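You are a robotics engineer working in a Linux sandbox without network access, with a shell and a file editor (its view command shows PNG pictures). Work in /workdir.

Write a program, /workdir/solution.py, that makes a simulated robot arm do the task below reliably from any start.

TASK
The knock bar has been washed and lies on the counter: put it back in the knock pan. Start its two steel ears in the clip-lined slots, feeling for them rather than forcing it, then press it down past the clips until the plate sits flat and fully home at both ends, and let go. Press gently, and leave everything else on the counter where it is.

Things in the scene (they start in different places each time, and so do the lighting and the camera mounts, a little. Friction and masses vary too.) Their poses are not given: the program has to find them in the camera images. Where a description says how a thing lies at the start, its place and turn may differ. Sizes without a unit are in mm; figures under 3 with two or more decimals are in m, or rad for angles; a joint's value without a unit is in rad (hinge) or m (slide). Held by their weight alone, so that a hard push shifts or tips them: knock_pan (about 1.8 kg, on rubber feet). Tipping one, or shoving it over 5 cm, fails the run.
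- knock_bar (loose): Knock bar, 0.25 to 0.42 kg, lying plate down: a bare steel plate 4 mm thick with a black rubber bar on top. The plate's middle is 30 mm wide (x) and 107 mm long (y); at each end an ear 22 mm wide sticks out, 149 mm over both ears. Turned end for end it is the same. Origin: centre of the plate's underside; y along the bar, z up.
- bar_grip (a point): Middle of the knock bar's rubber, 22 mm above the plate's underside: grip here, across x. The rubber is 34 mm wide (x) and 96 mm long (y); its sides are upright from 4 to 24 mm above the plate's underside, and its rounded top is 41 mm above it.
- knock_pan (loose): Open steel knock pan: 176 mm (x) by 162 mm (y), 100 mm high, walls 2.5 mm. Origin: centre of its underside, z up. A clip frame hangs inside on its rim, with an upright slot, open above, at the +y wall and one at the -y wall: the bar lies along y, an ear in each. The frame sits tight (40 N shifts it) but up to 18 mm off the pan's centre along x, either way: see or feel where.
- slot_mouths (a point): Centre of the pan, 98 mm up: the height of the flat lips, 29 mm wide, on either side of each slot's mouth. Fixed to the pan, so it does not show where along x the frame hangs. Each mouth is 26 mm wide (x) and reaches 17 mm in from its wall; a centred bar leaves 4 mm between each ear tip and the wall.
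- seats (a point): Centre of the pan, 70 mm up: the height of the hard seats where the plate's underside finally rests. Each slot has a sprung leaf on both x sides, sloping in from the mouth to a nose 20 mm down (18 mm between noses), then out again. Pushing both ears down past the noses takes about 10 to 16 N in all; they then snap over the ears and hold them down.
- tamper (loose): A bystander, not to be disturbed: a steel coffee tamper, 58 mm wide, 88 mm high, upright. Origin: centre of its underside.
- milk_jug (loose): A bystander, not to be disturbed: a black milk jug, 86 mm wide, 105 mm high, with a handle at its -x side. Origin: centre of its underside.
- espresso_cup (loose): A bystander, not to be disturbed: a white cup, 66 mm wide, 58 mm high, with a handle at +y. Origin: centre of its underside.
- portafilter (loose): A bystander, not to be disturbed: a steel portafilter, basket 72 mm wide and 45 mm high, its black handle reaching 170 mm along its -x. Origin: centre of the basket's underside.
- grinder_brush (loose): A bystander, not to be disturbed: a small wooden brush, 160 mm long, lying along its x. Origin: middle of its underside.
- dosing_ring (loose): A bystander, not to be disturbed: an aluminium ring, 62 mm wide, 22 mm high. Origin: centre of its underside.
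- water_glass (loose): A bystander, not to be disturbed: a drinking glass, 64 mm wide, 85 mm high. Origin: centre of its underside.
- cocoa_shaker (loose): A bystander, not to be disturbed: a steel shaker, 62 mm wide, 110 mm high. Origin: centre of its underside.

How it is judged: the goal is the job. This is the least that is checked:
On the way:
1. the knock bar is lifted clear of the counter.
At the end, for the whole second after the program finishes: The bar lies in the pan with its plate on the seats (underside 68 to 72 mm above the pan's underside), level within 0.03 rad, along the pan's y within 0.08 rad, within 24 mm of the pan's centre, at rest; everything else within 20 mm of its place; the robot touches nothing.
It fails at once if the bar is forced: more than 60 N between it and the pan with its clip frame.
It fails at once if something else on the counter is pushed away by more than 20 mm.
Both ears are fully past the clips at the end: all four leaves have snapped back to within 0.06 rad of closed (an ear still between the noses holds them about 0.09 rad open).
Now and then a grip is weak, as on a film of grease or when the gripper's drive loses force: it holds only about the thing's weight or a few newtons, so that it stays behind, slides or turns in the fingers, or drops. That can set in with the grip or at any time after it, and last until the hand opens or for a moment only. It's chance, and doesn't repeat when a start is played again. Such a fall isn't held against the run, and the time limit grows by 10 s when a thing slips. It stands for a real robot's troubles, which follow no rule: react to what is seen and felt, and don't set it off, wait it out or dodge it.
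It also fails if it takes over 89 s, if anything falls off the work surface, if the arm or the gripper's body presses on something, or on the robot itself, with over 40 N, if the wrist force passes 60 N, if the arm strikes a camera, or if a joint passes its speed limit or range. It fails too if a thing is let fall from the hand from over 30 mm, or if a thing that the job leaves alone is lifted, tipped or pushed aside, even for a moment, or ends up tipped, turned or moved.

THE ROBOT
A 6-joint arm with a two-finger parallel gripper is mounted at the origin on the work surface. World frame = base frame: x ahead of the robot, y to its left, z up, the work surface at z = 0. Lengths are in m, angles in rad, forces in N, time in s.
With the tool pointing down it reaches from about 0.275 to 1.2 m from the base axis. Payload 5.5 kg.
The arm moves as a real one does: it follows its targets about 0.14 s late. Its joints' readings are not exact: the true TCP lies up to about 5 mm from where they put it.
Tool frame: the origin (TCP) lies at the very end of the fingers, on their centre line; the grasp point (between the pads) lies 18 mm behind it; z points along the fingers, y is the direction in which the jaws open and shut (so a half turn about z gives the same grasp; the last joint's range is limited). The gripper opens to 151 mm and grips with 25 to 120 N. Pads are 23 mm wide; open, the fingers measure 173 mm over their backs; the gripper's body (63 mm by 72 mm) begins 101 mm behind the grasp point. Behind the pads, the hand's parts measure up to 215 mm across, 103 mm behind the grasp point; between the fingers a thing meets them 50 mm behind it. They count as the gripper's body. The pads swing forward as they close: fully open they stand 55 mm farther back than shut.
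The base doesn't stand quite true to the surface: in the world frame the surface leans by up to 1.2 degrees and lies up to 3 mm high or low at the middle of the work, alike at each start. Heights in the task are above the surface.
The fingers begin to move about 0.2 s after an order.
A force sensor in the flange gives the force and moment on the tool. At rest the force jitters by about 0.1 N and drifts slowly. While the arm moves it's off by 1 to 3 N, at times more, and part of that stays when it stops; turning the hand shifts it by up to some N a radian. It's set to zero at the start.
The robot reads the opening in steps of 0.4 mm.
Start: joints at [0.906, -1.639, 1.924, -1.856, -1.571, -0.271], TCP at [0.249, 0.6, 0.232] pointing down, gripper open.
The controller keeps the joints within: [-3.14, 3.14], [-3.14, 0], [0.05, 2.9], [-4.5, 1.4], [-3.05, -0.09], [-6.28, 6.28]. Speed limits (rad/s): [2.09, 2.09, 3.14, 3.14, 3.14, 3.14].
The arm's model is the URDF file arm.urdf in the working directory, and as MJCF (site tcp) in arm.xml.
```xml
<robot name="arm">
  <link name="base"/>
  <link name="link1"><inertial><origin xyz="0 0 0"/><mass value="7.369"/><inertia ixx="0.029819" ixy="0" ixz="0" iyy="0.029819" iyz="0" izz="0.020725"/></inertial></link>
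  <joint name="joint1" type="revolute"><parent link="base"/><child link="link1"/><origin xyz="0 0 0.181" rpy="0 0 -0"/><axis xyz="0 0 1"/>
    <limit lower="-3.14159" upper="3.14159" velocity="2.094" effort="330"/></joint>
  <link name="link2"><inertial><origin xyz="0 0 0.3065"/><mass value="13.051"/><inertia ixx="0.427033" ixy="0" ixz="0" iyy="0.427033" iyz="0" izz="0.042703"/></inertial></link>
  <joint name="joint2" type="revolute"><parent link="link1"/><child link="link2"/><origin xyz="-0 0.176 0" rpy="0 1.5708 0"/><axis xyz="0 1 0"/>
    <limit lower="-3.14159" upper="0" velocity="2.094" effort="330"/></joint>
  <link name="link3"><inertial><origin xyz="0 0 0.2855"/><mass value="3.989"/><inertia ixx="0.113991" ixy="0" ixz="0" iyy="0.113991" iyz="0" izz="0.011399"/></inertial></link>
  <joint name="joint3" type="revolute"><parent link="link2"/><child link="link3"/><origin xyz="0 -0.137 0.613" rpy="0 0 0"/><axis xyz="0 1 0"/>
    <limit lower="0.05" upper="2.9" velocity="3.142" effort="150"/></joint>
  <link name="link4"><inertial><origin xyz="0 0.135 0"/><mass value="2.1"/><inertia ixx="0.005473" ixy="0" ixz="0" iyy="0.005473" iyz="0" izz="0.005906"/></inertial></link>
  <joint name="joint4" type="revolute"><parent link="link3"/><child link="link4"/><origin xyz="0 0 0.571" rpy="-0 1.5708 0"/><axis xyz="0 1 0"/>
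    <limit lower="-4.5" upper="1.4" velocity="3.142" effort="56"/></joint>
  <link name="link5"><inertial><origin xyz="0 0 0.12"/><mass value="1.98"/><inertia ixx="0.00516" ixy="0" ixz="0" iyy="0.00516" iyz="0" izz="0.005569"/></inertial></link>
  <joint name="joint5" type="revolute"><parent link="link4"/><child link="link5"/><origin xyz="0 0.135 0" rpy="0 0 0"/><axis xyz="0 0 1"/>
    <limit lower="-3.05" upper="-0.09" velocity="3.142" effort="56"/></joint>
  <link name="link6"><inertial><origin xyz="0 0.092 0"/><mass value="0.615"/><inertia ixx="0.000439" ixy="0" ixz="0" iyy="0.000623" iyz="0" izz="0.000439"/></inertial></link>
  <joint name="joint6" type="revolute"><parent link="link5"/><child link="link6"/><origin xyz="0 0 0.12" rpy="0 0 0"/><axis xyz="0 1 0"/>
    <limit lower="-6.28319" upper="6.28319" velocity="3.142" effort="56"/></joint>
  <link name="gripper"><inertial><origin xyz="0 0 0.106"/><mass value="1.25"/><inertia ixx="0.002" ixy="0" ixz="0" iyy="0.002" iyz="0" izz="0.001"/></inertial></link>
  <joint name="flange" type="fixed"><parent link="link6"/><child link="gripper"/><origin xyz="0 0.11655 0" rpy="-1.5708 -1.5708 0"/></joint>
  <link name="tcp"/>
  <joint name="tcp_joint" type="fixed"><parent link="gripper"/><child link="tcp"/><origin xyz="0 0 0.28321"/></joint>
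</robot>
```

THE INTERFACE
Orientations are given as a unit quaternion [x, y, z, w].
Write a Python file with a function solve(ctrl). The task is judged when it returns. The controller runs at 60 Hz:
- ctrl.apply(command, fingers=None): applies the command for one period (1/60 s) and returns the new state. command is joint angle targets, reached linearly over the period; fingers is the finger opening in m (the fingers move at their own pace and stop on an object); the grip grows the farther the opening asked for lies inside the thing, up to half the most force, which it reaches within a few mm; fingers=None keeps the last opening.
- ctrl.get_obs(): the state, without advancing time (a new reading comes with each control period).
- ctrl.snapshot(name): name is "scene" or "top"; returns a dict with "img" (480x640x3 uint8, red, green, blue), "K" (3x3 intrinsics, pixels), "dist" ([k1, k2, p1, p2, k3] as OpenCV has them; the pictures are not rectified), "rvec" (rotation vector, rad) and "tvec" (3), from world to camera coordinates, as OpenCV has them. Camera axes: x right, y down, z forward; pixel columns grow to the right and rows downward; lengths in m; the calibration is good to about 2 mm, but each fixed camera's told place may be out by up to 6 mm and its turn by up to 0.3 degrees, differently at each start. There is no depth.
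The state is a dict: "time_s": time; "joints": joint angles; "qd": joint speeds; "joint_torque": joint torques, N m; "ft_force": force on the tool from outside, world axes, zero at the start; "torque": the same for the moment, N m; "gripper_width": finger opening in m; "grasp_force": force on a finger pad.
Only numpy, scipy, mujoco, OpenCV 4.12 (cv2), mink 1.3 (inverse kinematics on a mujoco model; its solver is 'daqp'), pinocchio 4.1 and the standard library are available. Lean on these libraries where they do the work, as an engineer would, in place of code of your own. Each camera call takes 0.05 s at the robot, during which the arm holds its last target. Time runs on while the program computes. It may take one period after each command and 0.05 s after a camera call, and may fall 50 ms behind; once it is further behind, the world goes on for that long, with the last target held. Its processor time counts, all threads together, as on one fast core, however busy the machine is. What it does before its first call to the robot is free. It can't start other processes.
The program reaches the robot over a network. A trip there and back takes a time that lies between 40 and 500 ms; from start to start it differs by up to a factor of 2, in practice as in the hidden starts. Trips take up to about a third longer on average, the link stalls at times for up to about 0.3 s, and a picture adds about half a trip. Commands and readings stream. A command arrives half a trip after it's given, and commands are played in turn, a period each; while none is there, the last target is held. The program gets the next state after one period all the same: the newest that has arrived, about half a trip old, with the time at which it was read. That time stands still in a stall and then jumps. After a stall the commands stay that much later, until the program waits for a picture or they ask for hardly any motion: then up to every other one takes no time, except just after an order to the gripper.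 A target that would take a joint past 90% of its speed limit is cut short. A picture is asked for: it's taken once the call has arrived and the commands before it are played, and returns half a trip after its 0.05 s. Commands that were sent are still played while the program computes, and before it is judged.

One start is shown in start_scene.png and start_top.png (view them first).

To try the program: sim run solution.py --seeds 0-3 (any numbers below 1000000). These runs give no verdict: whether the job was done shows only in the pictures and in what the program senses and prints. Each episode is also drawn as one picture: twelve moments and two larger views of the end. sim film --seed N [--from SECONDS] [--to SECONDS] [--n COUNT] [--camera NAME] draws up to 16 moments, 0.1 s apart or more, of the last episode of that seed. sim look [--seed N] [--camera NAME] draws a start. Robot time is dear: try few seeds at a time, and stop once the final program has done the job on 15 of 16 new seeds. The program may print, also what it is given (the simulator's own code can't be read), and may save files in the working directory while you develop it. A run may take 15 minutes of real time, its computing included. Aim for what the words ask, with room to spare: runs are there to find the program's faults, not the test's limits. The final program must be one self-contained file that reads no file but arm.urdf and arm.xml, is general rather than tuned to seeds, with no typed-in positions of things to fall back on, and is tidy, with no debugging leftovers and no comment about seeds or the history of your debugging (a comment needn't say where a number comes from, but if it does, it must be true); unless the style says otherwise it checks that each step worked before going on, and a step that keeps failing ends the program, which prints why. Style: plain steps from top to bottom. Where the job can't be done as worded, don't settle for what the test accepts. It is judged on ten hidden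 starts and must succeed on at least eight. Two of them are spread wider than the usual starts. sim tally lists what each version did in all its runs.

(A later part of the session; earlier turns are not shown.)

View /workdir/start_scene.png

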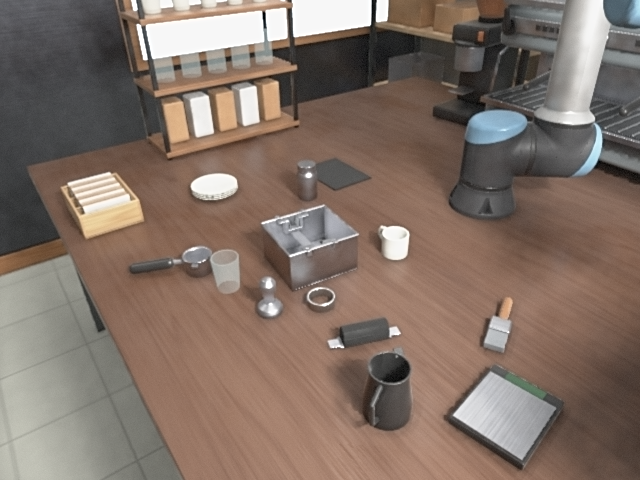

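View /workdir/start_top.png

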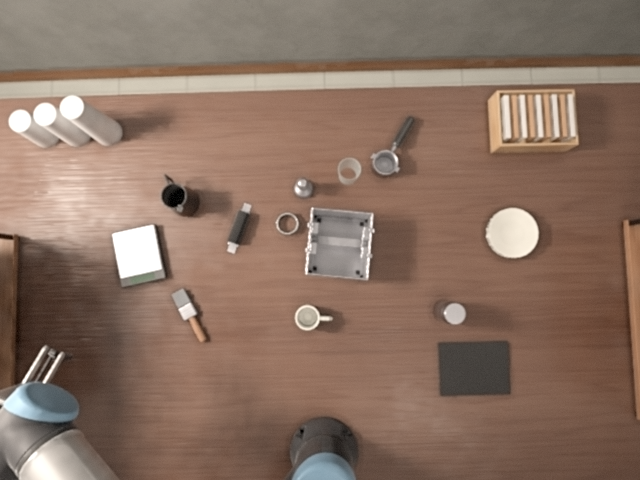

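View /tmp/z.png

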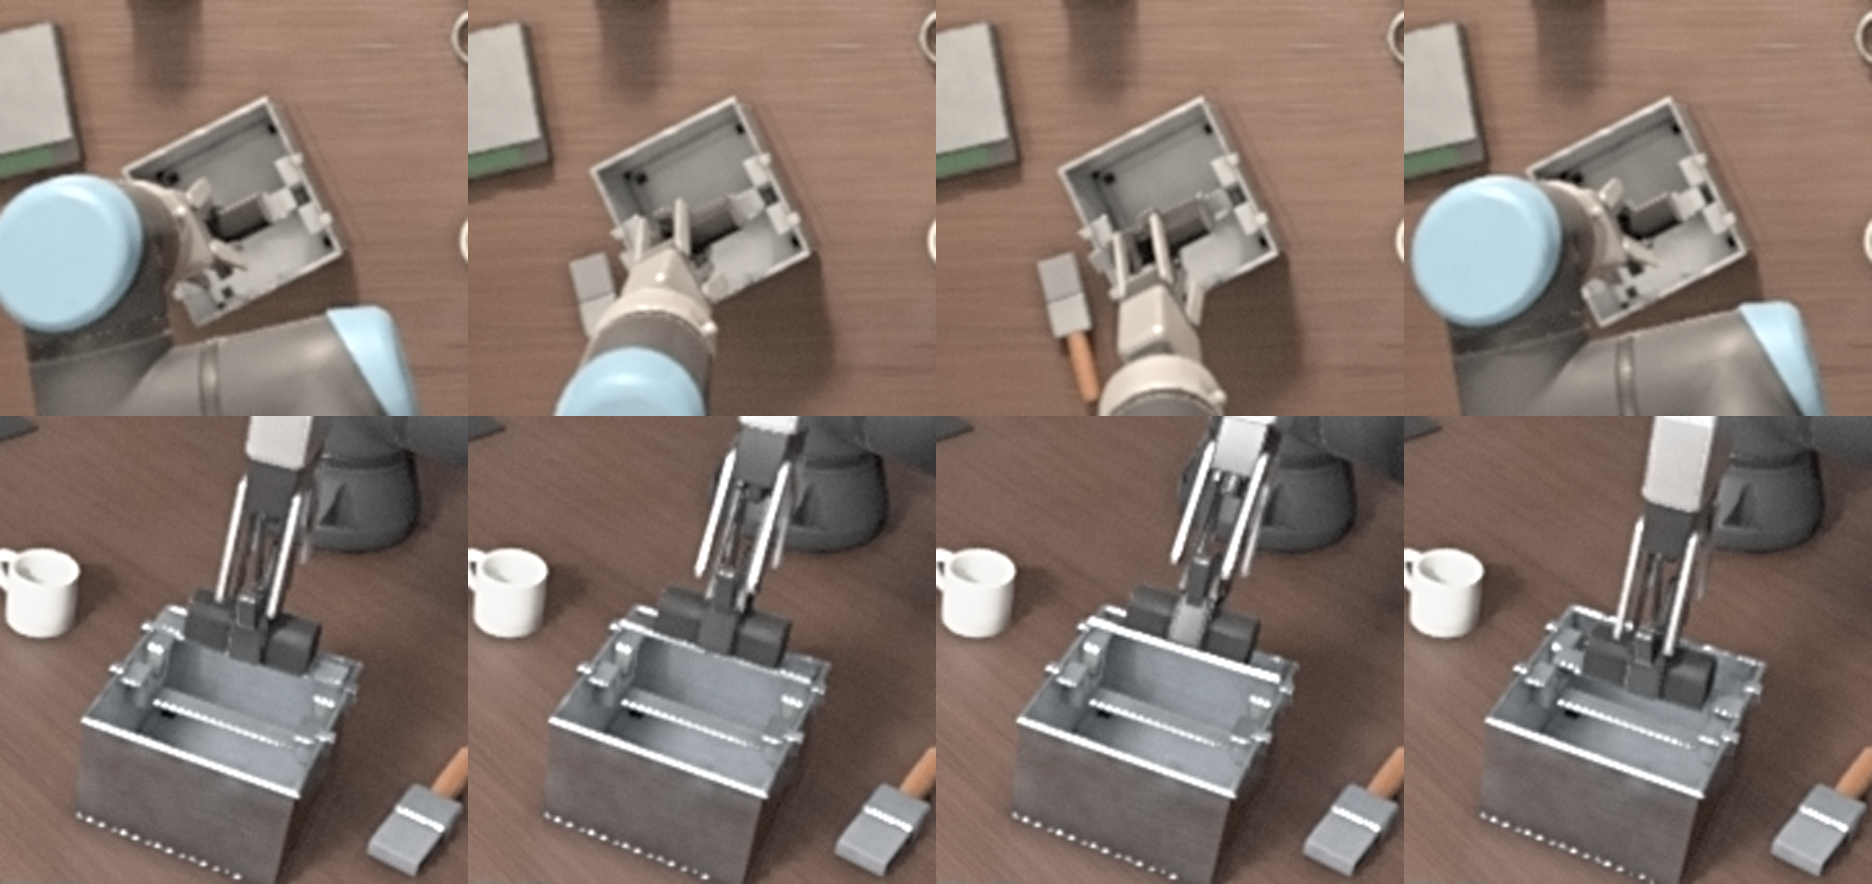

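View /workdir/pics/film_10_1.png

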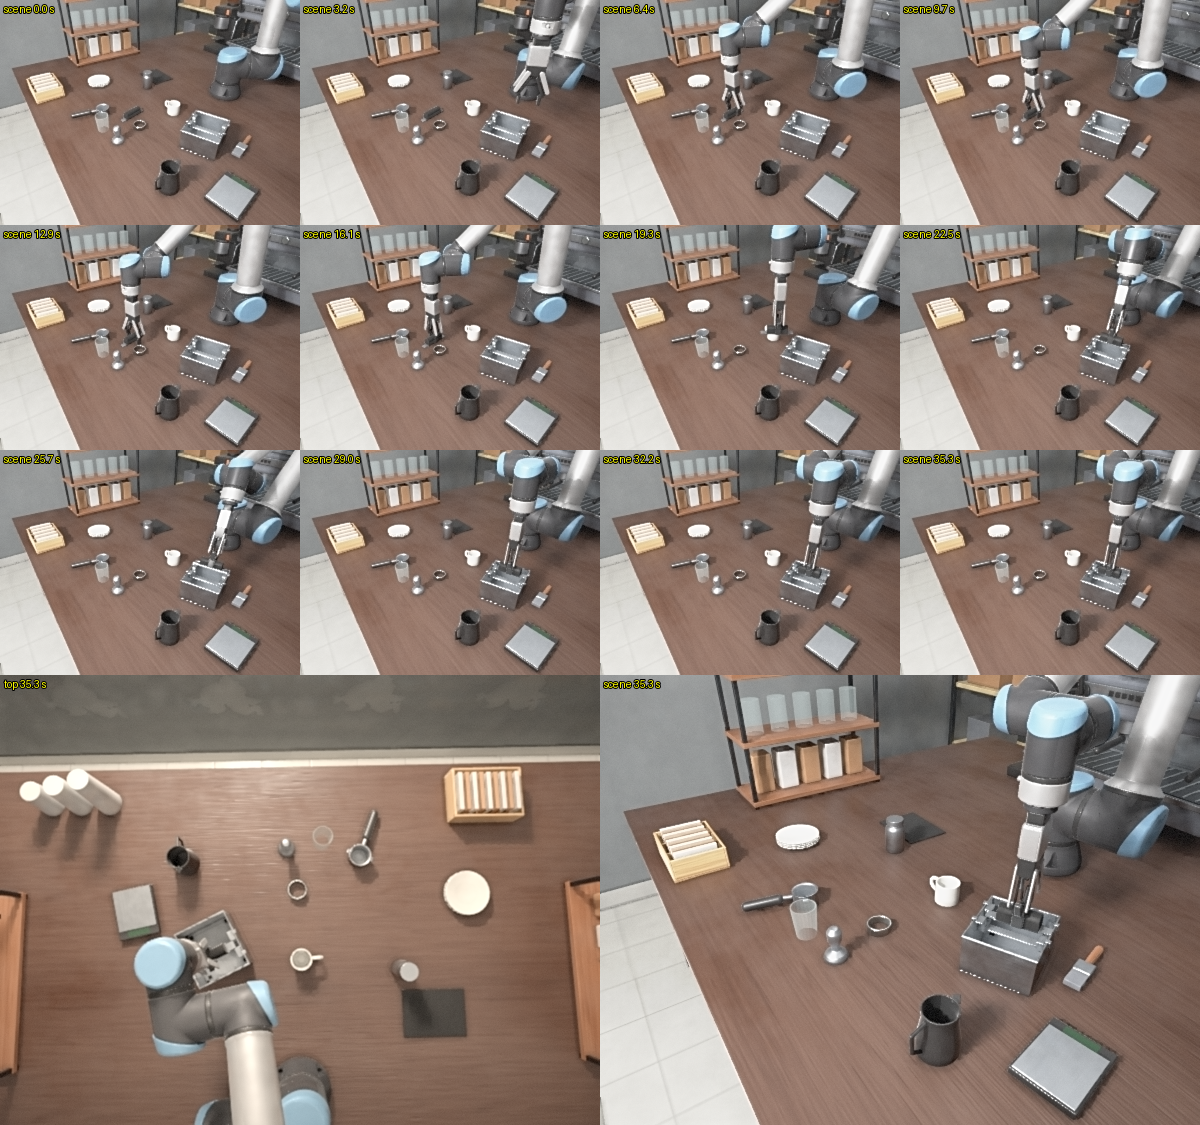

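```bash
cd /workdir; cat > dev/ex2_main.py <<'E'
Z=np.array([0,0,1.])
def settle(arm):
    last=None
    for i in range(150):
        arm.step(arm.pos,arm.rot)
        if np.abs(arm.obs['joints']-arm.ik.q).max()<0.003 and np.abs(arm.obs['qd']).max()<0.006 and i>10: return
def tare(arm):
    settle(arm);W=[]
    for i in range(12):
        arm.step(arm.pos,arm.rot);W.append(np.r_[arm.obs['ft_force'],arm.obs['torque']])
    arm.zero=np.mean(W,0);arm.sag=arm.measured()[0]-arm.pos
def feel(arm, z, F, v, lead):
    while arm.measured()[0][2]-arm.sag[2]>z+.0003:
        f=arm.obs['ft_force'][2]-arm.zero[2]
        if f>F: return arm.measured()[0]
        go=(arm.measured()[0]-arm.sag-arm.pos)[2]<lead+max(f,0)/30000 and arm.pos[2]>z
        arm.step(arm.pos-Z*v*DT*go,arm.rot)
def sight_spot(view,pan):
    best=None
    wood=np.median(plan(view,view.warm,0))
    ears=mirrored([[x,y,0] for x in (.004,.014,.024,.032) for y in (.05,.06,.07,.08,.095)])
    for x in np.arange(-.24,.241,.015):
      for y in np.arange(-.24,.241,.015):
        p=place(pan,np.array([x,y,.14]))
        ray=rot_z(pan[2]).T@(view.eye-p);tilt=np.arctan2(ray[0],ray[2])-.4
        R=rot_z(pan[2])@Rotation.from_euler('y',tilt).as_matrix()
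        if np.linalg.norm((p+.4*R[:,2])[:2])<.33: continue
        bad=(view.sample(view.warm,ears@R.T+p)<.7*wood).mean()
        c=np.hypot(x,y)+3*bad
        if best is None or c<best[0]: best=(c,p,R,bad,tilt)
    return best
def sight(view,p,R):
    wood=np.median(plan(view,view.warm,0));cool=np.minimum(view.warm,wood)
    edge = np.r_[line([0.011, 0.058, 0.002], [0.011, 0.072, 0.002], 5), line([0.001, 0.0745, 0.002], [0.008, 0.0745, 0.002], 4)]
    out = np.r_[np.tile([0.002, 0, 0], (5, 1)), np.tile([0, 0.002, 0], (4, 1))]
    def sc(q,k=1):
        f=lambda e:view.sample(cool,(e@R.T)@rot_z(q[2]).T+p+[q[0],q[1],0])
        return (f(mirrored(edge+k*out))-f(mirrored(edge-k*out))).mean()/wood
    g=[np.array([x,y,0]) for x in np.arange(-.021,.022,.003) for y in np.arange(-.021,.022,.003)]
    q=max(g,key=lambda q:sc(q,2))
    q=refine(sc,q,np.array([.002,.002,.02]));return q,sc(q)
def solve(ctrl):
    np.set_printoptions(precision=4,suppress=True)
    arm=Arm();arm.connect(ctrl)
    v=View(ctrl.snapshot('top'));ctrl.snapshot('scene');P=find_pan(v);pan=P[0];off=P[-1];bar=find_bar(v)[0]
    print(pan,off,bar)
    spot=sight_spot(v,pan);print(spot[1],spot[3:])
    y0=np.arctan2(arm.rot[1,1],arm.rot[0,1])
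    near=lambda a,b:b+(a-b+np.pi/2)%np.pi-np.pi/2
    yb=near(bar[2],y0);yp=near(pan[2],yb)
    arm.move(np.r_[bar[:2],.2],hand_down(yb),speed=.5,fingers=.066)
    arm.move(np.r_[bar[:2],.003]);tare(arm)
    c=feel(arm,-.013,2,.002,.0008);print('counter',c,arm.pos,arm.obs['time_s'])
    arm.move(c+.010*Z);arm.hold(1.2,fingers=.02)
    g=arm.pos.copy();h=g[2]-.001
    arm.move(np.r_[g[:2],.14+h])
    _,p,R,_,_=spot
    Rh=R@rot_z(pan[2]).T@hand_down(yp)
    arm.move(p+R[:,2]*h,Rh);settle(arm)
    w=View(ctrl.snapshot('top'));ctrl.snapshot('scene')
    q,s=sight(w,p,R);print('sight',q,s,'h',h)
    import pickle;pickle.dump((p,R,q,pan,off,h),open('data/s_%.4f.pkl'%pan[0],'wb'))
    s=place(pan,np.array([off,0,.135+h]))-[q[0],q[1],0]
    arm.move(s,hand_down(yp));arm.move(np.r_[s[:2],.108+h]);tare(arm);print('go',arm.obs['time_s'],arm.pos)
    c=feel(arm,.078+h,20,.003,.0015)
    if c is None: c=feel(arm,.06+h,22,.0015,.0008)
    print('stop',c,arm.obs['time_s'])
    arm.hold(1);arm.hold(1,fingers=.055)
    arm.move(np.r_[s[:2],.2]);arm.move(np.array([.25,.55,.23]),speed=.5);settle(arm)
    ctrl.snapshot('top');ctrl.snapshot('scene')
E
cat dev/vis.py dev/arm0.py dev/ex2_main.py dev/rec.py > dev/ex2.py; sim run dev/ex2.py --seeds 1-4
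```

```text
seed 1: ran (44.22 s, 0.32 s of it while the program computed)
  peaks (forces smoothed over 0.04 s; joint_speed as a share of its limit): {'wrist_N': 24.2, 'joint_speed': 0.49}
  printed:
    [0.4329 0.2649 0.4471 0.0877 0.0809] -0.016249999999999994 [ 0.5985 -0.1003 -1.3573]
    [0.5476 0.3032 0.14  ] (np.float64(0.0), np.float64(-0.592407146273124))
    counter [ 0.5985 -0.1003 -0.0049] [ 0.5985 -0.1003 -0.0057] 10.4333
    sight [-0.0049  0.0069 -0.0008] 0.21869594043381385 h 0.00414861265366933
    go 18.8167 [0.4231 0.251  0.1121]
    stop [0.4238 0.2511 0.0733] 36.5667
    data/run_215772304.pkl
seed 2: ran (45.85 s, 0.32 s of it while the program computed)
  peaks (forces smoothed over 0.04 s; joint_speed as a share of its limit): {'wrist_N': 22.66, 'joint_speed': 0.53}
  printed:
    [ 0.5954 -0.2327 -0.4111  0.0883  0.0813] 0.005500000000000026 [ 0.5952  0.1994 -1.3092]
    [ 0.6994 -0.2944  0.14  ] (np.float64(0.0), np.float64(-0.6941574670822723))
    counter [ 0.5952  0.1994 -0.0059] [ 0.5952  0.1994 -0.0067] 11.3417
    sight [ 0.0046 -0.0006 -0.0193] 0.22980989875863508 h 0.003143188398142198
    go 20.5667 [ 0.5959 -0.2343  0.1111]
    stop [ 0.5963 -0.2347  0.0766] 37.0833
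    data/run_215780161.pkl
seed 3: ran (41.18 s, 0.38 s of it while the program computed)
  peaks (forces smoothed over 0.04 s; joint_speed as a share of its limit): {'wrist_N': 27.61, 'joint_speed': 0.62}
  printed:
    [0.5375 0.1318 0.0796 0.0878 0.081 ] -0.014249999999999992 [ 0.4711 -0.22    0.4109]
    [0.6571 0.1413 0.14  ] (np.float64(0.0), np.float64(-0.5707410947846504))
    counter [ 0.4712 -0.22   -0.0056] [ 0.4711 -0.22   -0.0064] 10.0417
    sight [-0.0019  0.0015 -0.0322] 0.18898046181114322 h 0.003362955619209844
    go 17.9583 [0.5252 0.1291 0.1114]
    stop [0.5256 0.1291 0.0745] 33.6833
    data/run_215764138.pkl
seed 4: ran (52.68 s, 0.38 s of it while the program computed)
  peaks (forces smoothed over 0.04 s; joint_speed as a share of its limit): {'wrist_N': 22.2, 'joint_speed': 0.49}
  printed:
    [ 0.6499 -0.1792 -0.4238  0.0876  0.0808] 0.0017500000000000224 [ 0.5094  0.2366 -0.0909]
    [ 0.5269 -0.1237  0.14  ] (np.float64(0.0), np.float64(-0.5043646400996236))
    counter [ 0.5094  0.2366 -0.0067] [ 0.5094  0.2366 -0.0075] 10.1
    sight [-0.0024  0.0024  0.034 ] 0.17852360696895472 h 0.0022899975179790297
    go 17.9333 [ 0.6539 -0.1823  0.1103]
    stop [ 0.6544 -0.1826  0.0773] 44.3333
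    data/run_215807057.pkl
seed 1 drawn, picture: /workdir/pics/film_14_1.png
seed 2 drawn, picture: /workdir/pics/film_14_2.png
seed 3 drawn, picture: /workdir/pics/film_14_3.png
seed 4 drawn, picture: /workdir/pics/film_14_4.png
4 run
```

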